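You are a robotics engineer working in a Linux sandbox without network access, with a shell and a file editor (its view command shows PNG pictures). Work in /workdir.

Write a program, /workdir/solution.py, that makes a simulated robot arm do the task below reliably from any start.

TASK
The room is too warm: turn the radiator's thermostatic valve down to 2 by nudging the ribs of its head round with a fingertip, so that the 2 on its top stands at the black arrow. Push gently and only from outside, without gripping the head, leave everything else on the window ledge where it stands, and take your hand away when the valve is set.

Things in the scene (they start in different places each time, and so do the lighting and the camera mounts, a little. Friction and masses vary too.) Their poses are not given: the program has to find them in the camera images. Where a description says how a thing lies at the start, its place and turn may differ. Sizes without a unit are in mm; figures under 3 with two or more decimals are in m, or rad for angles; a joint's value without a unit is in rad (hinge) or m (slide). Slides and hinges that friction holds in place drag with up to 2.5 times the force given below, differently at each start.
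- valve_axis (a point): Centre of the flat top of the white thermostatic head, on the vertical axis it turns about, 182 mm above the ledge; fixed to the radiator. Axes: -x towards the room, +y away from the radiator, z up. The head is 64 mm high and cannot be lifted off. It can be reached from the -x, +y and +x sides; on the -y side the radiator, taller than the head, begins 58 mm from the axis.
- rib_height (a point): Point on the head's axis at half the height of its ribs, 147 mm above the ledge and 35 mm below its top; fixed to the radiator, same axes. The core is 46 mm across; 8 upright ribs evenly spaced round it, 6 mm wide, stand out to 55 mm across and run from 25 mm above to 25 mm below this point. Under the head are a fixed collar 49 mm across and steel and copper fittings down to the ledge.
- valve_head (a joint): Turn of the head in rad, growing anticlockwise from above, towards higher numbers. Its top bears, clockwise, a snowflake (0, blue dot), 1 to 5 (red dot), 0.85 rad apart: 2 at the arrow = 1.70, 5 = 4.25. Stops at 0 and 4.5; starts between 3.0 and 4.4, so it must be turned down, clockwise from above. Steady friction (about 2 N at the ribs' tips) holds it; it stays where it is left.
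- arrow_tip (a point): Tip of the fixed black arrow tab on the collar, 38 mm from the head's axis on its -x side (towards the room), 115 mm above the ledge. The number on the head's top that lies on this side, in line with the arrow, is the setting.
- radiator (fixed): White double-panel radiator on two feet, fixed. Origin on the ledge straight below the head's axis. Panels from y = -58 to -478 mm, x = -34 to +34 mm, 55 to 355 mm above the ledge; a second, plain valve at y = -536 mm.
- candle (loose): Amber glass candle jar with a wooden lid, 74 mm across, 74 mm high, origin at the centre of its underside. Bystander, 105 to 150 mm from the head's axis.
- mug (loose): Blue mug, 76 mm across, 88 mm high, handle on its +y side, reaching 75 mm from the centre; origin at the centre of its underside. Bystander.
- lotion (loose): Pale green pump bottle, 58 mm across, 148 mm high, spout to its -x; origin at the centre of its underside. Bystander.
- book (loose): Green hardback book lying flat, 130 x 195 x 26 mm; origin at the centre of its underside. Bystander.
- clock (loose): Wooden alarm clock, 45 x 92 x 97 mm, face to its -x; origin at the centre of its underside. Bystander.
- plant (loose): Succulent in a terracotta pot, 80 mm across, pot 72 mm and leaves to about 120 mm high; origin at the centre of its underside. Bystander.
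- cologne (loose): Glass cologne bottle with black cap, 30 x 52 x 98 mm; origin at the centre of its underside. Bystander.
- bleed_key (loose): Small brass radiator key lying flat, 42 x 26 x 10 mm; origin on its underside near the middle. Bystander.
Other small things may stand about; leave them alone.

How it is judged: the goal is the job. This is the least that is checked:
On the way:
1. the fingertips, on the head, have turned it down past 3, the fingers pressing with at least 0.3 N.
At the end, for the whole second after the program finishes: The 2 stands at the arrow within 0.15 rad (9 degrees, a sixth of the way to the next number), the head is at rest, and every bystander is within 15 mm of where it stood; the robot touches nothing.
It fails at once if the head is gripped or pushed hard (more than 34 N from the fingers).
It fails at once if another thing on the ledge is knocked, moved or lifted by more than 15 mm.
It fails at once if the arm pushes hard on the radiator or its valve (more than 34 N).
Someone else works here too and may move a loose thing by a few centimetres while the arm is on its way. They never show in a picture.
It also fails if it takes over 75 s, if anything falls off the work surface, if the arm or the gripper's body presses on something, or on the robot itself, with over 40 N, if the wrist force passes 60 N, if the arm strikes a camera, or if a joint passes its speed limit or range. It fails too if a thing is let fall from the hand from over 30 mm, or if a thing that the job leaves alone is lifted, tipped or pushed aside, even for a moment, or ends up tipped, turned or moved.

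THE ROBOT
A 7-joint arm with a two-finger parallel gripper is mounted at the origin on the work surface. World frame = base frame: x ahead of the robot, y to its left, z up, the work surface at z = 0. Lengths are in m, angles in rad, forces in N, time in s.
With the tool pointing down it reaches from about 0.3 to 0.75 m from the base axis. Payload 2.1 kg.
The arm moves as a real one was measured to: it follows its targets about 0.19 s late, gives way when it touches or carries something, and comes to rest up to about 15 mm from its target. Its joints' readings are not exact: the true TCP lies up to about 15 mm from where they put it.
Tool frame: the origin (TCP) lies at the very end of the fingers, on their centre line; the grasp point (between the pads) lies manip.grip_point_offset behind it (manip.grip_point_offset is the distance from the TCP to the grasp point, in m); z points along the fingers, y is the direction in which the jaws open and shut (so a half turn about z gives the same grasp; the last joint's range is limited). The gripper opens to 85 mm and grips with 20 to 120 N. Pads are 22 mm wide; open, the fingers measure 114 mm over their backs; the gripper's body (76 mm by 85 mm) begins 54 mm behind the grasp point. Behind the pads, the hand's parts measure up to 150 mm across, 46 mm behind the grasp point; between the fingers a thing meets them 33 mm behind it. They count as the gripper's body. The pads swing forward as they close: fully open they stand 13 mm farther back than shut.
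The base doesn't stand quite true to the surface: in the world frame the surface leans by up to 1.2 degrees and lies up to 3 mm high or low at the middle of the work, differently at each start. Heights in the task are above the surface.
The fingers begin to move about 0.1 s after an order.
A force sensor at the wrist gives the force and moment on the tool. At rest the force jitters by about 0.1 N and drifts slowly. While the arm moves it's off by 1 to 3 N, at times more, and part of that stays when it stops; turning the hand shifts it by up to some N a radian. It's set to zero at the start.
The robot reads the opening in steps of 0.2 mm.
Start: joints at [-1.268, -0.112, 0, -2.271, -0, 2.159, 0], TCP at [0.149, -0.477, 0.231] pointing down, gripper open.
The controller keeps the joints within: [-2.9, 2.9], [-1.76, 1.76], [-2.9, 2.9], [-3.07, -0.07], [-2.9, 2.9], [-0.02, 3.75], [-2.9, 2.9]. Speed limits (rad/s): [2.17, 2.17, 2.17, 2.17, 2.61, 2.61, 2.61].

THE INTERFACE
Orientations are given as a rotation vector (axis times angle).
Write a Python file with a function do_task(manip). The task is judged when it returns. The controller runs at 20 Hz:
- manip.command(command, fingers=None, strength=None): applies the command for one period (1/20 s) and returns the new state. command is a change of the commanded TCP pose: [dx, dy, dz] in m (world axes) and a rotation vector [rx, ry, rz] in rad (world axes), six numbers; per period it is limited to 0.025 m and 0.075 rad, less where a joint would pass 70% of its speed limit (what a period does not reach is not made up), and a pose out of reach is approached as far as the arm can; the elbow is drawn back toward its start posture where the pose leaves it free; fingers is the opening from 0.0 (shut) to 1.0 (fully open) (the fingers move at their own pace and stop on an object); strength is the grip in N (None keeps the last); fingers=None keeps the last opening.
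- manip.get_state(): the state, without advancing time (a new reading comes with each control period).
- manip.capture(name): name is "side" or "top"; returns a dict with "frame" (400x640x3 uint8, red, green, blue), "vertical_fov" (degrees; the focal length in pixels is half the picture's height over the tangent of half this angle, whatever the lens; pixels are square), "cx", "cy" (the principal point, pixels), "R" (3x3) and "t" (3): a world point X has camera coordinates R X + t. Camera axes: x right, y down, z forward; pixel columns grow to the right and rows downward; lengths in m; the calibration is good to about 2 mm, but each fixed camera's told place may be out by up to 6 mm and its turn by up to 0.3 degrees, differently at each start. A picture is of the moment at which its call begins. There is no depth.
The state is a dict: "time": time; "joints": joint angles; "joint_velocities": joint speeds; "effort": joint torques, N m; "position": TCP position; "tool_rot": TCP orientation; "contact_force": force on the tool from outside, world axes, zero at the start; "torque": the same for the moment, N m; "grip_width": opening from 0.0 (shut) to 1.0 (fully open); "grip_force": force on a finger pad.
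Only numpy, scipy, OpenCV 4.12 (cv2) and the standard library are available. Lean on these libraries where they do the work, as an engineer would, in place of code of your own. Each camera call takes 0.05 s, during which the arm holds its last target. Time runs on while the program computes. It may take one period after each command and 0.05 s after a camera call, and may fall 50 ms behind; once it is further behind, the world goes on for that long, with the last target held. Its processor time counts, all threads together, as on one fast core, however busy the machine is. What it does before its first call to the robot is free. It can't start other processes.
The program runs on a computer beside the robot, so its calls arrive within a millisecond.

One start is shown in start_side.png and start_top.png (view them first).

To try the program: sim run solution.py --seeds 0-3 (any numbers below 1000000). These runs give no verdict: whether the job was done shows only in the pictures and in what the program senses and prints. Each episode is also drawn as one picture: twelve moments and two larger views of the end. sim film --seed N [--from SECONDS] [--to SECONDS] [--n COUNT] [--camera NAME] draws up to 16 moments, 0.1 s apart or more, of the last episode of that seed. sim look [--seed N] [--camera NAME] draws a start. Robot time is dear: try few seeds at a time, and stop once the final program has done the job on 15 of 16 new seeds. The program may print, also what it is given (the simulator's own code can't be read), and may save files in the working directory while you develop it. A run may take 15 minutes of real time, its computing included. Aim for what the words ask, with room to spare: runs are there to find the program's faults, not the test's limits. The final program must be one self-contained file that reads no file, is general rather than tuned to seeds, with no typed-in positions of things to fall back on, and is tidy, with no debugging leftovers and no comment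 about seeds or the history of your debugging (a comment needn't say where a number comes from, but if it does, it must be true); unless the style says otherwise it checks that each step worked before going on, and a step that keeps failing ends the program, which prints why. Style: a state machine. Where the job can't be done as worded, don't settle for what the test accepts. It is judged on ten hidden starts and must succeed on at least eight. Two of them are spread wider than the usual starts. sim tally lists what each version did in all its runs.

View /workdir/start_side.png

View /workdir/start_top.png

```bash
cd /workdir; ls -la; sim --help; sim run --help; sim look --help; sim film --help; nproc; python3 -c "import cv2,scipy,numpy;print(cv2.__version__,scipy.__version__,numpy.__version__)"; python3 -c "import matplotlib"
```

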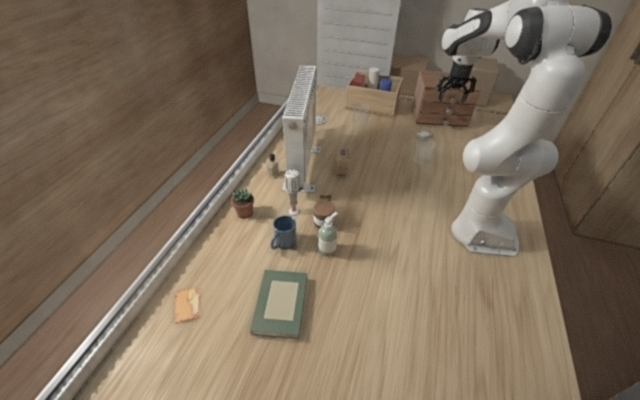

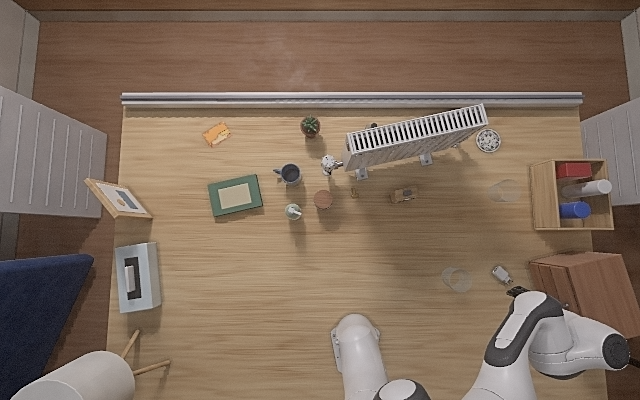

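```text
total 696
drwxr-xr-x  3 agent agent   4096 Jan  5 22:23 .
drwxr-xr-x 23 root  root    4096 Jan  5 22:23 ..
drwxr-xr-x  2 agent agent   4096 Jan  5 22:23 pics
-rw-r--r--  1 agent agent 325531 Jan  1  1970 start_side.png
-rw-r--r--  1 agent agent 371730 Jan  1  1970 start_top.png
usage: sim [-h] {run,look,film,tally} ...

positional arguments:
  {run,look,film,tally}

options:
  -h, --help            show this help message and exit
usage: sim run [-h] [--seeds SEEDS] [--film] program

positional arguments:
  program

options:
  -h, --help     show this help message and exit
  --seeds SEEDS
  --film
usage: sim look [-h] [--seed SEED] [--camera CAMERA]

options:
  -h, --help       show this help message and exit
  --seed SEED
  --camera CAMERA
usage: sim film [-h] [--seed SEED] [--from START] [--to STOP] [--n N]
                [--camera CAMERA]

options:
  -h, --help       show this help message and exit
  --seed SEED
  --from START
  --to STOP
  --n N
  --camera CAMERA
4
4.12.0 1.16.1 2.3.5
Traceback (most recent call last):
  File "<string>", line 1, in <module>
    import matplotlib
ModuleNotFoundError: No module named 'matplotlib'
```

```bash
cd /workdir; mkdir -p data; cat > cap.py <<'E'
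import numpy as np, pickle, time, os
def do_task(manip):
    d={'top':[manip.capture('top') for i in range(8)],'side':[manip.capture('side') for i in range(8)],'s':manip.get_state()}
    n=len(os.listdir('data'))
    k='%08d'%(abs(d['top'][0]['t'][0])*1e8%1e8)
    pickle.dump(d,open('data/c%s.pk'%k,'wb'))
    print(k,manip.grip_point_offset)
    for c in('top','side'):
        x=d[c][0];print(c,{a:np.round(b,3).tolist() for a,b in x.items() if a!='frame'}, -np.array(x['R']).T@x['t'])
    print(d['s'])
E
time sim run cap.py --seeds 0-3; ls data pics; sim look --seed 5; sim tally
```

```text
seed 0: ran (2.1 s)
  peaks (forces smoothed over 0.04 s; joint_speed as a share of its limit): {'wrist_N': 0.05, 'joint_speed': 0.0}
  printed:
    11705482 0.0187
    top {'vertical_fov': 64.96, 'cx': 320.579, 'cy': 194.558, 'R': [[-0.007, -1.0, -0.009], [-0.995, 0.008, -0.095], [0.095, 0.008, -0.995]], 't': [0.117, 0.516, 1.22]} [0.39782341 0.10271198 1.26465062]
    side {'vertical_fov': 60.13, 'cx': 322.631, 'cy': 196.271, 'R': [[-0.963, -0.268, 0.013], [-0.189, 0.645, -0.74], [0.19, -0.716, -0.672]], 't': [0.517, 0.116, 1.214]} [0.2896303  0.93233304 0.89503071]
    {'time': 0.8, 'joints': array([-1.26800006e+00, -1.11448320e-01,  9.95802552e-05, -2.27024065e+00,
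           -1.98954427e-06,  2.15934493e+00, -1.33830282e-07]), 'joint_velocities': array([-0.00040664, -0.00054744, -0.00076425,  0.00082501, -0.00079673,
            0.00157851,  0.0014703 ]), 'effort': array([ -0.08934021, -25.90945587,  -0.22390388,  22.45035529,
             0.58852063,   2.45724854,  -0.0305552 ]), 'position': array([ 0.14922135, -0.47749596,  0.23150538]), 'tool_rot': array([ 2.53089072e+00, -1.86066525e+00,  6.87435383e-04]), 'contact_force': array([-0.10623429, -0.02721707,  0.12124014]), 'torque': array([-0.00323194,  0.00337935, -0.00023161]), 'grip_force': 0.0, 'grip_width': 1.0009953161592504}
seed 1: ran (2.1 s)
  peaks (forces smoothed over 0.04 s; joint_speed as a share of its limit): {'wrist_N': 0.05, 'joint_speed': 0.0}
  printed:
    13857860 0.0187
    top {'vertical_fov': 64.96, 'cx': 320.579, 'cy': 194.558, 'R': [[-0.02, -1.0, -0.001], [-0.996, 0.02, -0.089], [0.089, -0.0, -0.996]], 't': [0.139, 0.511, 1.244]} [0.40115336 0.12877128 1.28483054]
    side {'vertical_fov': 60.13, 'cx': 322.631, 'cy': 196.271, 'R': [[-0.972, -0.237, 0.001], [-0.159, 0.653, -0.741], [0.175, -0.72, -0.672]], 't': [0.521, 0.09, 1.241]} [0.30377805 0.95755985 0.89996425]
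    {'time': 0.8, 'joints': array([-1.26800218e+00, -1.11452245e-01,  5.04827909e-07, -2.27024695e+00,
            2.59761749e-06,  2.15933982e+00,  1.84834895e-08]), 'joint_velocities': array([ 2.75837883e-04,  6.18218957e-04, -3.79611368e-03,  1.02630328e-03,
            2.26990501e-05,  1.16430509e-03, -1.21364687e-03]), 'effort': array([  0.43478641, -26.08245386,   0.34735757,  22.38991751,
             0.59258171,   2.43494573,  -0.02985933]), 'position': array([ 0.1491741 , -0.47750684,  0.23150403]), 'tool_rot': array([ 2.53080781e+00, -1.86080563e+00,  6.91752624e-04]), 'contact_force': array([ 0.02455212,  0.05173153, -0.02176507]), 'torque': array([-0.00263926,  0.01299063, -0.00238503]), 'grip_force': 0.0, 'grip_width': 1.0009953161592504}
seed 2: ran (2.1 s)
  peaks (forces smoothed over 0.04 s; joint_speed as a share of its limit): {'wrist_N': 0.06, 'joint_speed': 0.0}
  printed:
    10482458 0.0187
    top {'vertical_fov': 64.96, 'cx': 320.579, 'cy': 194.558, 'R': [[0.014, -1.0, 0.012], [-0.994, -0.016, -0.104], [0.104, -0.011, -0.995]], 't': [0.105, 0.52, 1.242]} [0.38677776 0.1264454  1.28763999]
    side {'vertical_fov': 60.13, 'cx': 322.631, 'cy': 196.271, 'R': [[-0.963, -0.271, -0.005], [-0.18, 0.655, -0.734], [0.202, -0.706, -0.679]], 't': [0.533, 0.113, 1.243]} [0.28191737 0.94767981 0.92956858]
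    {'time': 0.8, 'joints': array([-1.26800126e+00, -1.11446046e-01,  1.36612738e-04, -2.27024403e+00,
           -1.32900976e-06,  2.15934047e+00,  1.68839515e-06]), 'joint_velocities': array([-0.00161111,  0.0013895 , -0.00149924,  0.00056244, -0.00060849,
           -0.00103307, -0.00133084]), 'effort': array([-2.12382616e-01, -2.58678371e+01, -3.55490877e-01,  2.24567303e+01,
            5.84270734e-01,  2.45572327e+00, -2.16975191e-02]), 'position': array([ 0.1492372 , -0.47748795,  0.23150231]), 'tool_rot': array([ 2.53092432e+00, -1.86062481e+00,  6.71331811e-04]), 'contact_force': array([-0.0409145 , -0.00631846,  0.02570149]), 'torque': array([0.00901565, 0.00180342, 0.01008882]), 'grip_force': 0.0, 'grip_width': 1.0009953161592504}
seed 3: ran (2.1 s)
  peaks (forces smoothed over 0.04 s; joint_speed as a share of its limit): {'wrist_N': 0.05, 'joint_speed': 0.0}
  printed:
    12875424 0.0187
    top {'vertical_fov': 64.96, 'cx': 320.579, 'cy': 194.558, 'R': [[0.024, -1.0, -0.014], [-0.996, -0.022, -0.09], [0.09, 0.016, -0.996]], 't': [0.129, 0.496, 1.243]} [0.37878833 0.1201099  1.28489037]
    side {'vertical_fov': 60.13, 'cx': 322.631, 'cy': 196.271, 'R': [[-0.966, -0.259, -0.012], [-0.157, 0.622, -0.767], [0.207, -0.738, -0.642]], 't': [0.503, 0.117, 1.224]} [0.25134212 0.96101817 0.88167474]
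    {'time': 0.8, 'joints': array([-1.26800058e+00, -1.11456678e-01,  2.32081383e-04, -2.27024614e+00,
            5.53555639e-07,  2.15933913e+00, -4.14606362e-07]), 'joint_velocities': array([ 1.62666266e-03, -9.79926872e-04, -5.10969931e-04, -6.69040965e-04,
           -7.16705669e-04,  9.55398792e-05, -1.89470365e-03]), 'effort': array([ -0.55318139, -26.18842406,  -0.73922684,  22.34410827,
             0.58203551,   2.41842237,  -0.02864492]), 'position': array([ 0.14928207, -0.47747372,  0.23150656]), 'tool_rot': array([ 2.53100492e+00, -1.86049572e+00,  6.72019931e-04]), 'contact_force': array([ 0.00669778, -0.06925967, -0.05126672]), 'torque': array([-0.00874917,  0.00019445,  0.00258862]), 'grip_force': 0.0, 'grip_width': 1.0009953161592504}
4 run
data:
c10482458.pk
c11705482.pk
c12875424.pk
c13857860.pk

pics:
picture: /workdir/pics/look_1.png
version 1, cap.py: 4 runs, on seeds 0-3; peak wrist force 0 N, highest fall 0 mm, largest shift of a thing to be left alone 0 mm
The program as it stands hasn't run.

real	0m15.153s
user	0m0.047s
sys	0m0.014s
```

```bash
cd /workdir; cat > v.py <<'E'
import pickle,glob,cv2,numpy as np
fs=['11705482','13857860','10482458','12875424']
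rows=[]
for f in fs:
    d=pickle.load(open(f'data/c{f}.pk','rb'))
    rows.append(np.hstack([d[c][0]['frame'][...,::-1] for c in('top','side')]))
    for c in('top','side'):
        a=np.array([x['frame'] for x in d[c]],float);print(a.std(0).mean(),a.mean((1,2,3)).round(2))
cv2.imwrite('a.png',np.vstack(rows))
E
python3 v.py
```

View /workdir/a.png

View /workdir/pics/look_1.png

```text
2.087524477548498 [110.99 110.99 110.99 110.99 110.98 110.98 110.98 110.98]
1.3919702414458024 [107.28 107.28 107.28 107.28 107.28 107.28 107.28 107.28]
2.2030231453987468 [106.   105.99 106.   106.   106.   106.   106.   106.  ]
1.4207878432408063 [100.89 100.88 100.89 100.89 100.89 100.89 100.89 100.89]
2.314942749463151 [97.16 97.16 97.16 97.16 97.15 97.16 97.16 97.15]
1.346828955229643 [117.05 117.04 117.04 117.05 117.05 117.04 117.05 117.05]
2.174176717179627 [106.3 106.3 106.3 106.3 106.3 106.3 106.3 106.3]
1.3765965655858416 [111.01 111.01 111.01 111.01 111.01 111.01 111.01 111.01]
```

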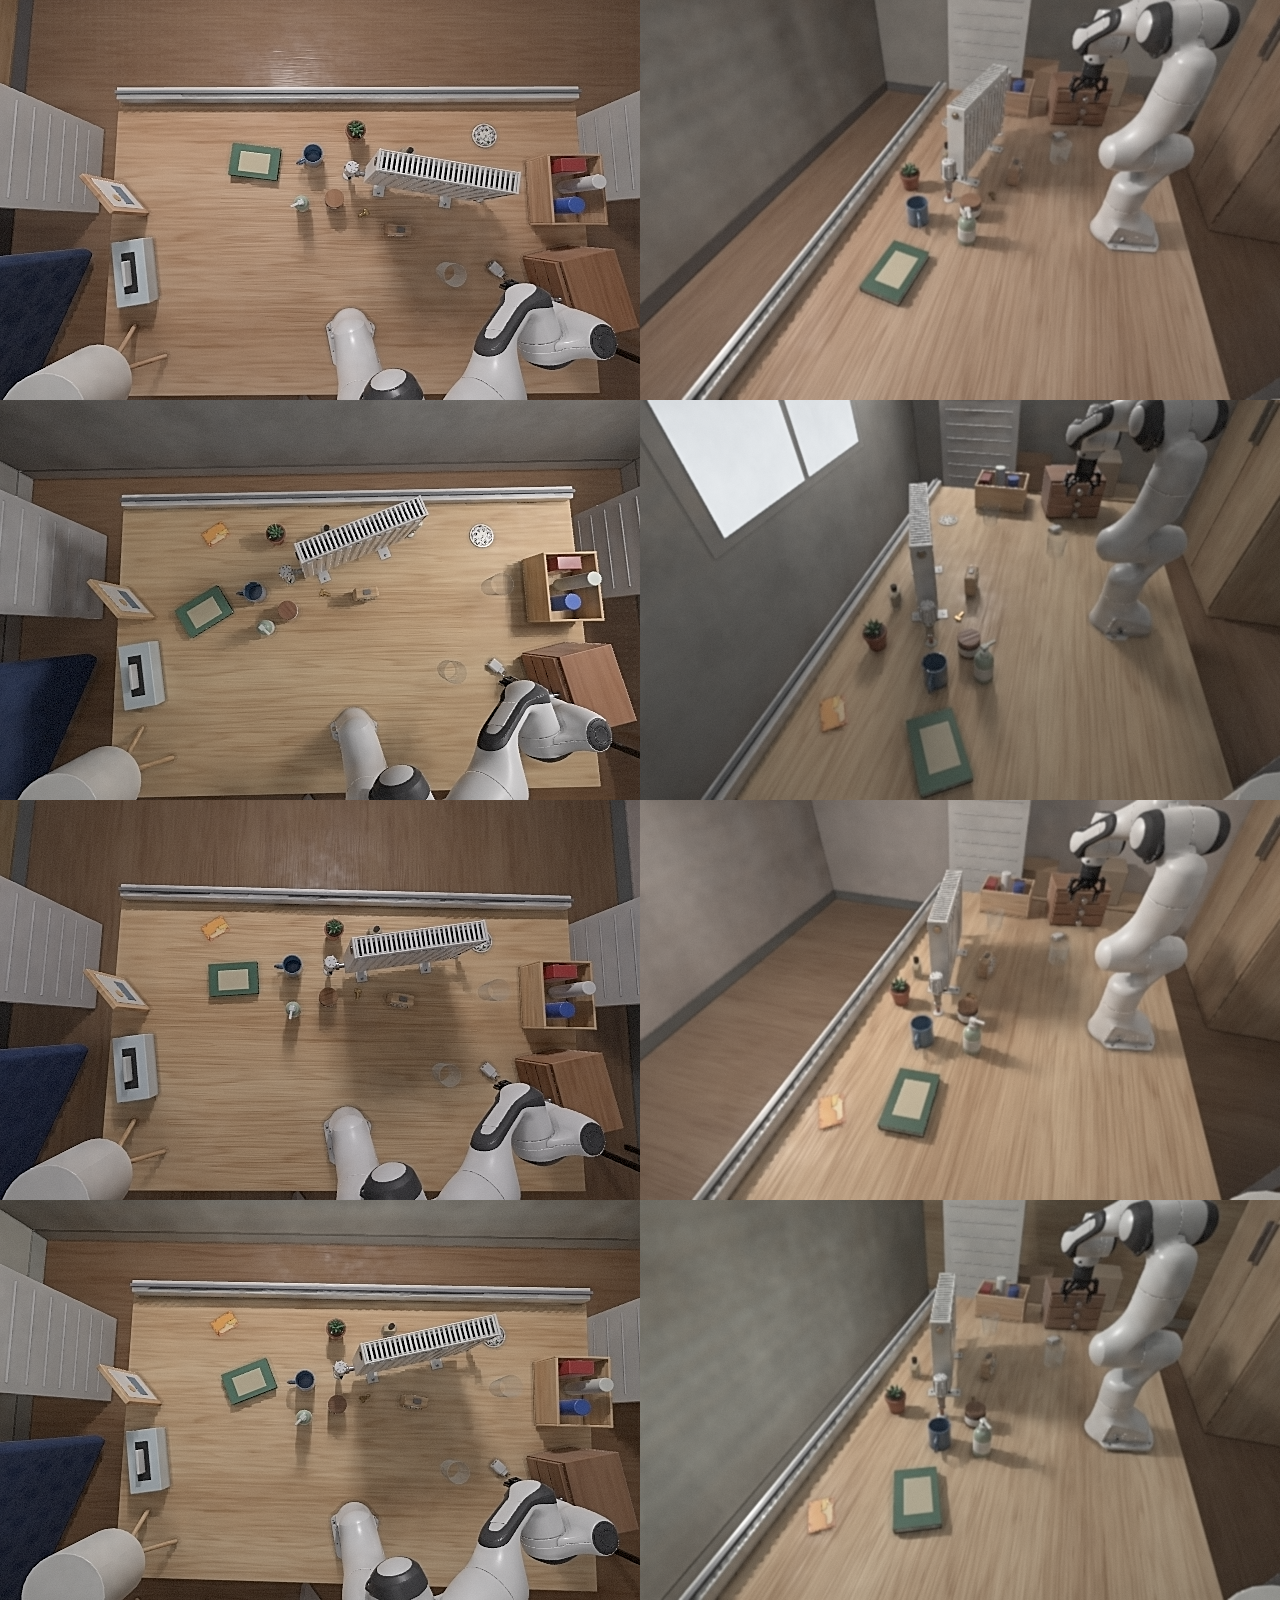

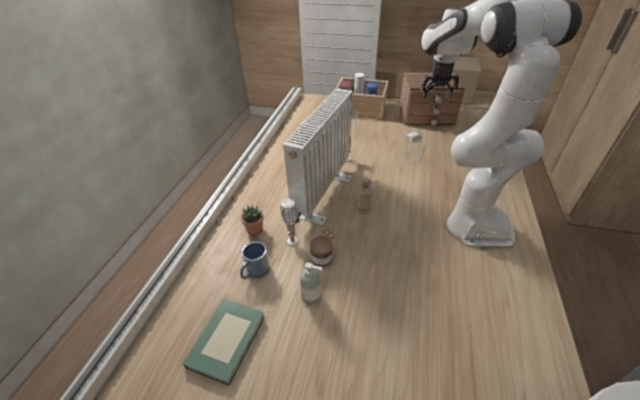

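```bash
cd /workdir; cat > v.py <<'E'
import pickle,glob,cv2,numpy as np
fs=['11705482','13857860','10482458','12875424']
P=[((351,169),(309,165)),((287,174),(288,208)),((331,163),(297,178)),((341,168),(300,182))]
rows=[];r2=[]
for f,p in zip(fs,P):
    d=pickle.load(open(f'data/c{f}.pk','rb'))
    print(d['top'][0].keys())
    col=[]
    for c,(u,v) in zip(('top','side'),p):
        a=np.array([x['frame'] for x in d[c]],float).mean(0)[...,::-1]
        col.append(cv2.resize(a[v-20:v+20,u-20:u+20],None,fx=11,fy=11,interpolation=cv2.INTER_CUBIC))
        if c=='top': r2.append(cv2.resize(a[v-85:v+45,u-30:u+185],None,fx=4,fy=4,interpolation=cv2.INTER_CUBIC))
    rows.append(np.vstack(col))
cv2.imwrite('a.png',np.hstack(rows))
cv2.imwrite('b.png',np.vstack([np.hstack(r2[:2]),np.hstack(r2[2:])]))
E
python3 v.py
```

View /workdir/a.png

View /workdir/b.png

```text
dict_keys(['frame', 'vertical_fov', 'cx', 'cy', 'R', 't'])
dict_keys(['frame', 'vertical_fov', 'cx', 'cy', 'R', 't'])
dict_keys(['frame', 'vertical_fov', 'cx', 'cy', 'R', 't'])
dict_keys(['frame', 'vertical_fov', 'cx', 'cy', 'R', 't'])
[ WARN:0@0.383] global loadsave.cpp:1063 imwrite_ Unsupported depth image for selected encoder is fallbacked to CV_8U.
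```

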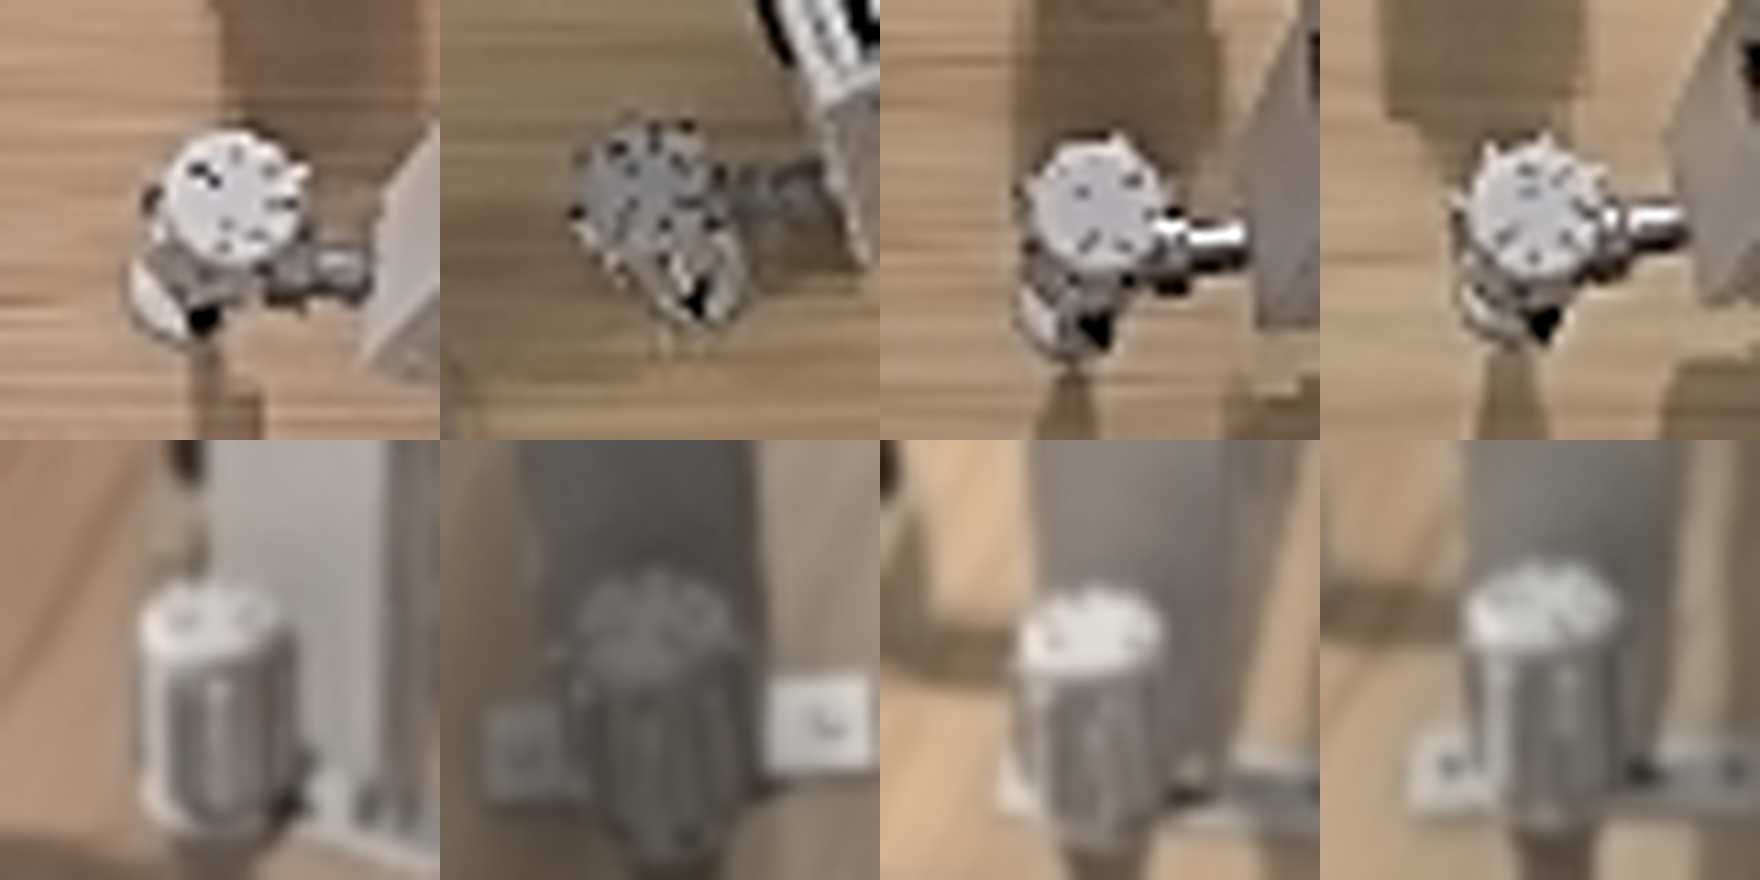

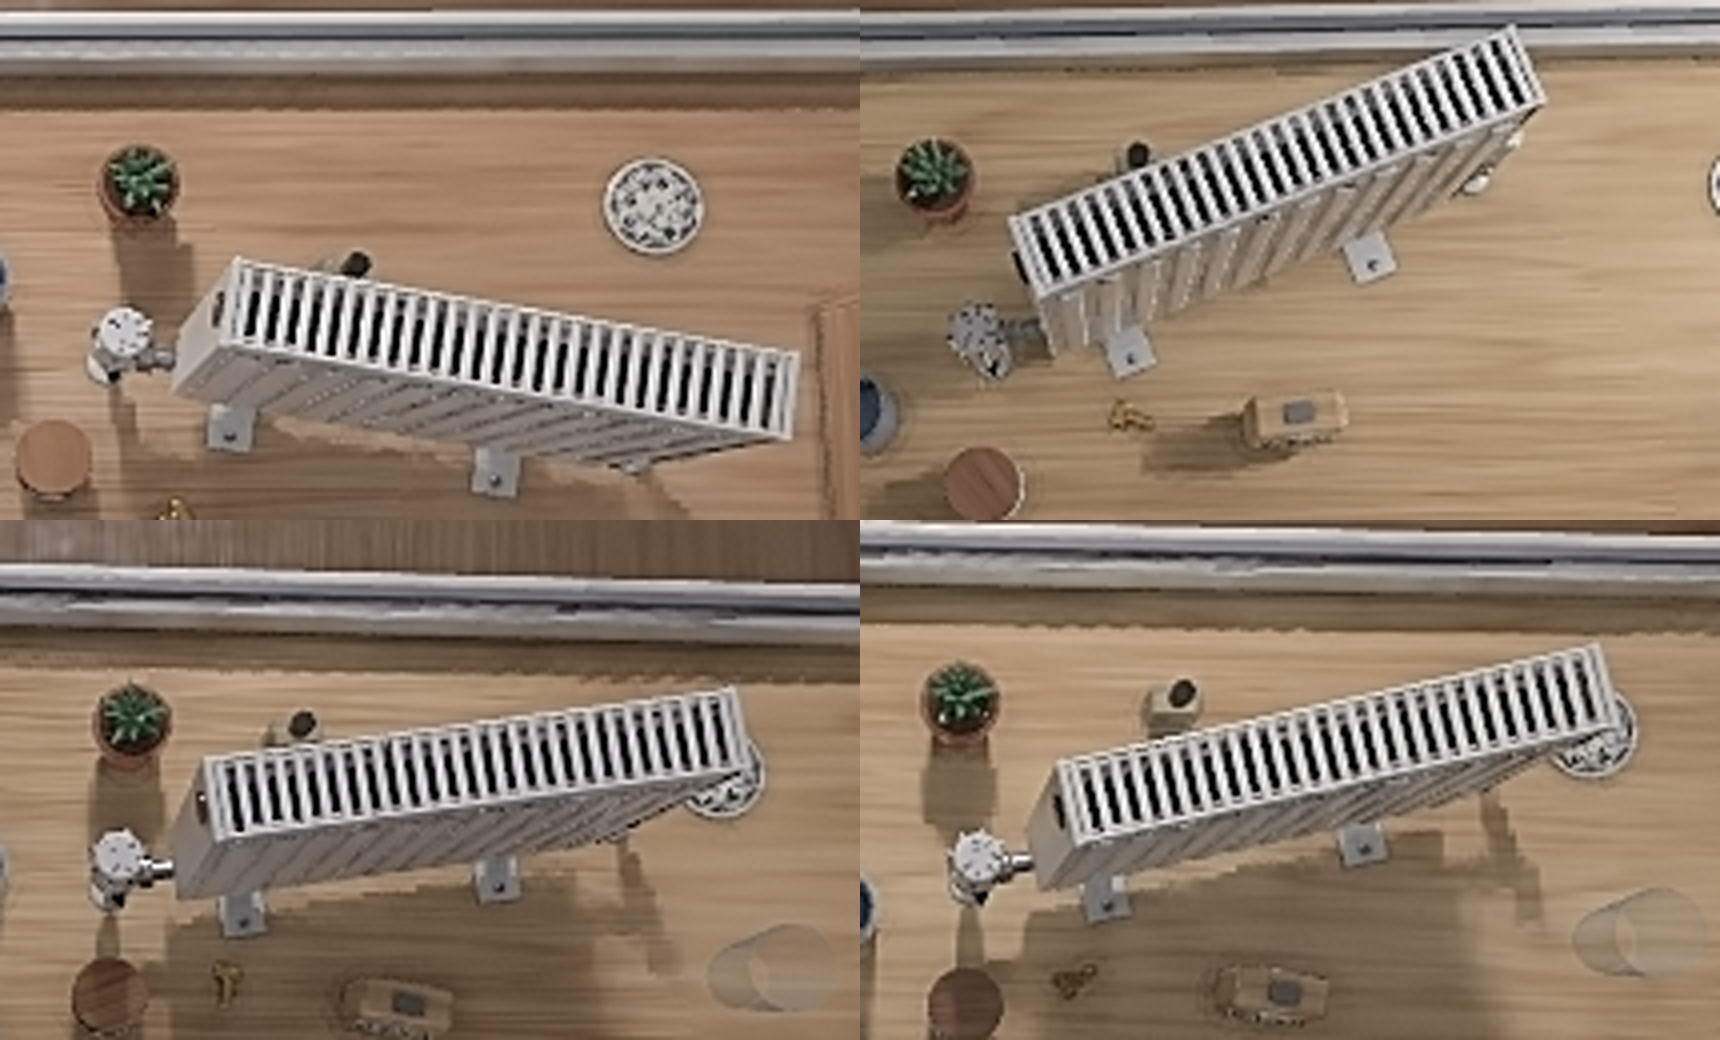

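```bash
cd /workdir; cat > vis.py <<'E'
import numpy as np, cv2
from scipy import ndimage, optimize
class View:
    def __init__(s, shots):
        c=shots[0]
        s.image=np.mean([x['frame'] for x in shots],0).astype(np.float32)
        s.f=s.image.shape[0]/2/np.tan(np.radians(c['vertical_fov'])/2)
        s.c=np.array([c['cx'],c['cy']]); s.R=np.array(c['R']); s.t=np.array(c['t'])
    def project(s,P):
        p=np.asarray(P)@s.R.T+s.t
        return s.f*p[...,:2]/p[...,2:]+s.c
    def sample(s,P,img=None,interp=cv2.INTER_LINEAR):
        return cv2.remap(s.image if img is None else img,s.project(P).astype(np.float32),None,interp)
    def back(s,uv,z):
        uv=np.asarray(uv,float)
        d=np.concatenate([(uv-s.c)/s.f,np.ones(uv.shape[:-1]+(1,))],-1)@s.R
        o=-s.R.T@s.t
        return o+d*((z-o[2])/d[...,2:])
def grid(o,yaw,xs,ys,z):
    X,Y=np.meshgrid(xs,ys,indexing='ij');c,s=np.cos(yaw),np.sin(yaw)
    return np.stack([o[0]+c*X-s*Y,o[1]+s*X+c*Y,np.full(X.shape,z)],-1)
E
cat > v.py <<'E'
import pickle
from vis import *
fs=['11705482','13857860','10482458','12875424']
P=[(351,169),(287,174),(331,163),(341,168)]
C=[[(237,258),(224,345),(798,353),(790,440)],[(1009-860,218),(1038-860,299),(1514-860,27),(1546-860,102)],[(204,759-520),(214,842-520),(736,687-520),(749,768-520)],[(1057-860,762-520),(1073-860,845-520),(1599-860,645-520),(1618-860,726-520)]]
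out=[]
for f,p,c in zip(fs,P,C):
    d=pickle.load(open(f'data/c{f}.pk','rb'));v=View(d['top'])
    w=v.back((np.array(c)+.5)/4-.5+[p[0]-30,p[1]-85],.355)
    a=w[:2].mean(0);b=w[2:].mean(0);e=(a-b)/np.linalg.norm(a-b);yaw=np.arctan2(-e[0],e[1]);o=a+.058*e
    print(np.linalg.norm(a-b),np.linalg.norm(w[0]-w[1]),yaw,o,v.back(p,.182))
    out.append(v.sample(grid(o,yaw,np.arange(.05,-.05,-.0004),np.arange(-.03,-.51,-.0004),.355),interp=cv2.INTER_CUBIC))
cv2.imwrite('a.png',np.vstack(out)[...,::-1].clip(0,255).astype('u1'))
E
python3 v.py
```

View /workdir/a.png

```text
0.4130957157395071 0.06569146380754526 -0.17954793256567142 [ 0.59881218 -0.00272682  0.355     ] [0.59006545 0.0050297  0.182     ]
0.4131337269969223 0.06572187329932276 0.3514690345538857 [0.59009004 0.24973147 0.355     ] [0.57485589 0.24585314 0.182     ]
0.41500734182697785 0.06469254181641078 0.15609041117935926 [0.61993854 0.07760865 0.355     ] [0.6166308  0.07875575 0.182     ]
0.4189392297393303 0.06433310753169046 0.23761910750040727 [0.57593358 0.07019925 0.355     ] [0.57487363 0.06736632 0.182     ]
```

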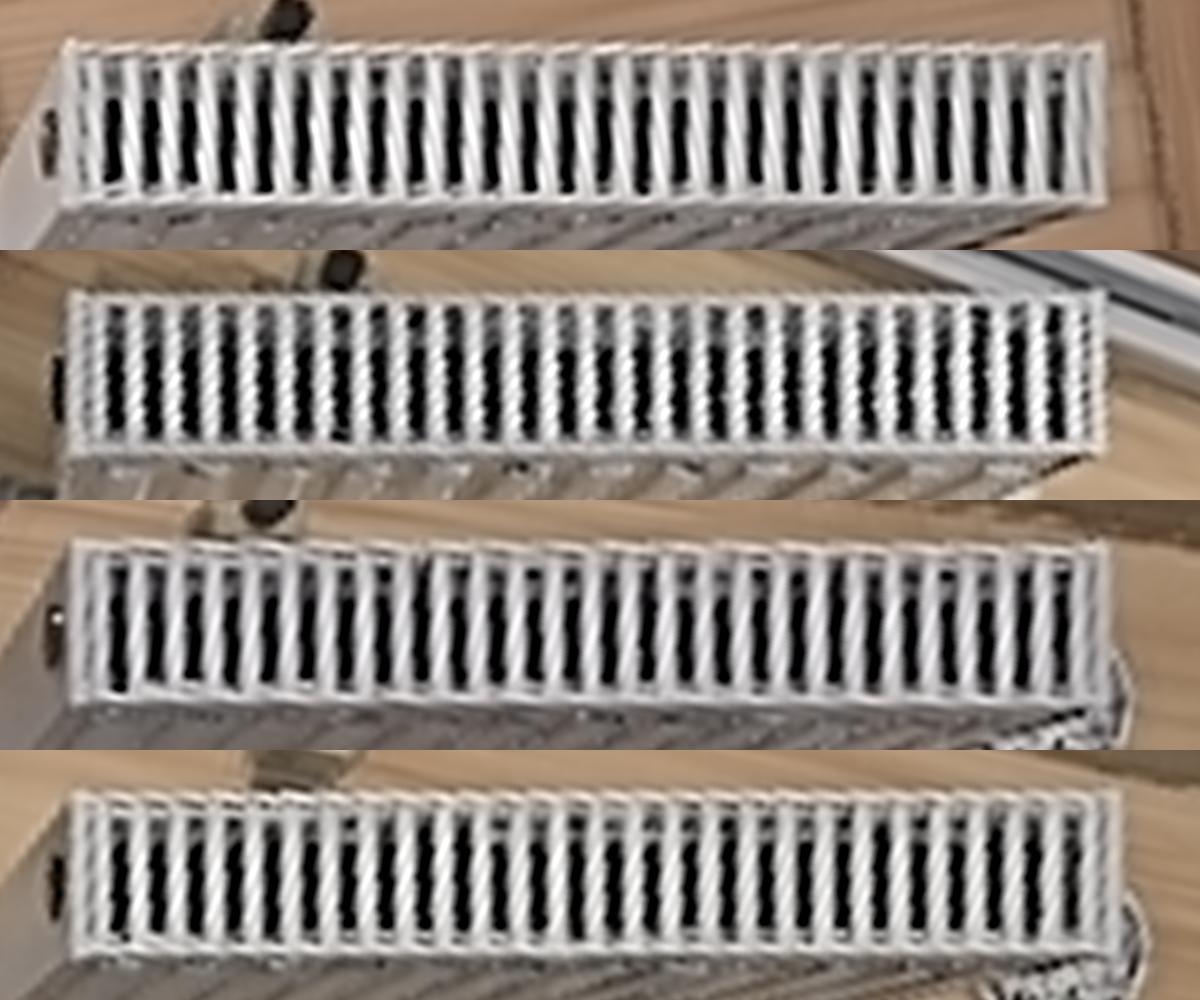

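```bash
cd /workdir; sed -i '/^    for c in/,$d' cap.py; sim run cap.py --seeds 4-15 | grep -E "^    [0-9]" | tr '\n' ' '
cat >> vis.py <<'E'
def whiteness(img):
    return 2*img.min(-1)-img.max(-1)
def find_radiator(v):
    st=.002
    xs=np.arange(-17,18)*st; ys=np.arange(-105,106)*st
    X,Y=np.meshgrid(xs,ys,indexing='ij')
    T=1-(abs(X)<.025)*(abs(Y)<13*.01515)*(.5-.5*np.cos(2*np.pi*Y/.01515))
    T=T.astype(np.float32); w=whiteness(v.image)
    def match(c,yaw,r):
        gx=np.arange(-17-r,18+r)*st; gy=np.arange(-105-r,106+r)*st
        G=grid(c,yaw,gx,gy,.355)
        m=cv2.matchTemplate(v.sample(G,w),T,cv2.TM_CCOEFF_NORMED)
        _,s,_,(j,i)=cv2.minMaxLoc(m)
        return s,yaw,G[i+17,j+105]
    s,yaw,c=max((match((.6,-.15),a,150) for a in np.arange(-.9,.91,.06)),key=lambda m:m[0])
    s,yaw,c=max((match(c,a,20) for a in yaw+np.arange(-.08,.08,.004)),key=lambda m:m[0])
    return s,yaw,c+.268*np.array([-np.sin(yaw),np.cos(yaw),0])
E
cat > v.py <<'E'
import pickle,glob,time,os
from vis import *
out=[];o2=[]
for f in sorted(glob.glob('data/c*.pk'),key=os.path.getmtime):
    d=pickle.load(open(f,'rb'));v=View(d['top'])
    t=time.process_time();s,yaw,o=find_radiator(v);print(f,round(s,2),round(yaw,3),o.round(3),time.process_time()-t)
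    g=np.arange(.045,-.045,-.00025)
    im=v.sample(grid(o,yaw,g,g,.182),interp=cv2.INTER_CUBIC);out.append(im)
    m=im.mean(-1,keepdims=True);o2.append(128+(im-m)*10)
for n,out in(('a',out),('b',o2)):cv2.imwrite(n+'.png',np.vstack([np.hstack(out[i:i+4]) for i in range(0,16,4)])[...,::-1].clip(0,255).astype('u1'))
E
python3 v.py
```

View /workdir/a.png

View /workdir/b.png

```text
    12857094 0.0187     12335182 0.0187     10439421 0.0187     12370444 0.0187     09202135 0.0187     13451559 0.0187     09760270 0.0187     13958660 0.0187     11368495 0.0187     13221363 0.0187     10571679 0.0187     13171626 0.0187 data/c10482458.pk 0.75 0.148 [0.622 0.079 0.355] 0.631573435
data/c11705482.pk 0.68 -0.18 [0.599 0.001 0.355] 0.5804025959999999
data/c13857860.pk 0.66 0.36 [0.587 0.253 0.355] 0.7705739709999997
data/c12875424.pk 0.74 0.24 [0.575 0.07  0.355] 0.6822145979999998
data/c12335182.pk 0.68 -0.172 [0.587 0.204 0.355] 0.5577393559999999
data/c12370444.pk 0.72 0.096 [0.509 0.24  0.355] 0.6355710050000001
data/c10439421.pk 0.72 -0.204 [0.529 0.147 0.355] 0.9355587420000004
data/c12857094.pk 0.69 0.364 [0.525 0.204 0.355] 0.9282738959999994
data/c09202135.pk 0.7 0.08 [0.455 0.136 0.355] 0.8364383739999992
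data/c13451559.pk 0.71 0.38 [0.577 0.083 0.355] 0.8941247700000003
data/c09760270.pk 0.7 -0.204 [0.538 0.022 0.355] 1.048589734
data/c13958660.pk 0.76 0.188 [0.485 0.191 0.355] 1.0408652480000011
data/c11368495.pk 0.73 0.196 [0.585 0.268 0.355] 0.8571542519999991
data/c10571679.pk 0.71 -0.272 [ 0.534 -0.013  0.355] 0.8645898020000011
data/c13221363.pk 0.78 0.068 [0.647 0.137 0.355] 0.8238659459999997
data/c13171626.pk 0.65 0.124 [0.56  0.121 0.355] 0.8892818709999997
```

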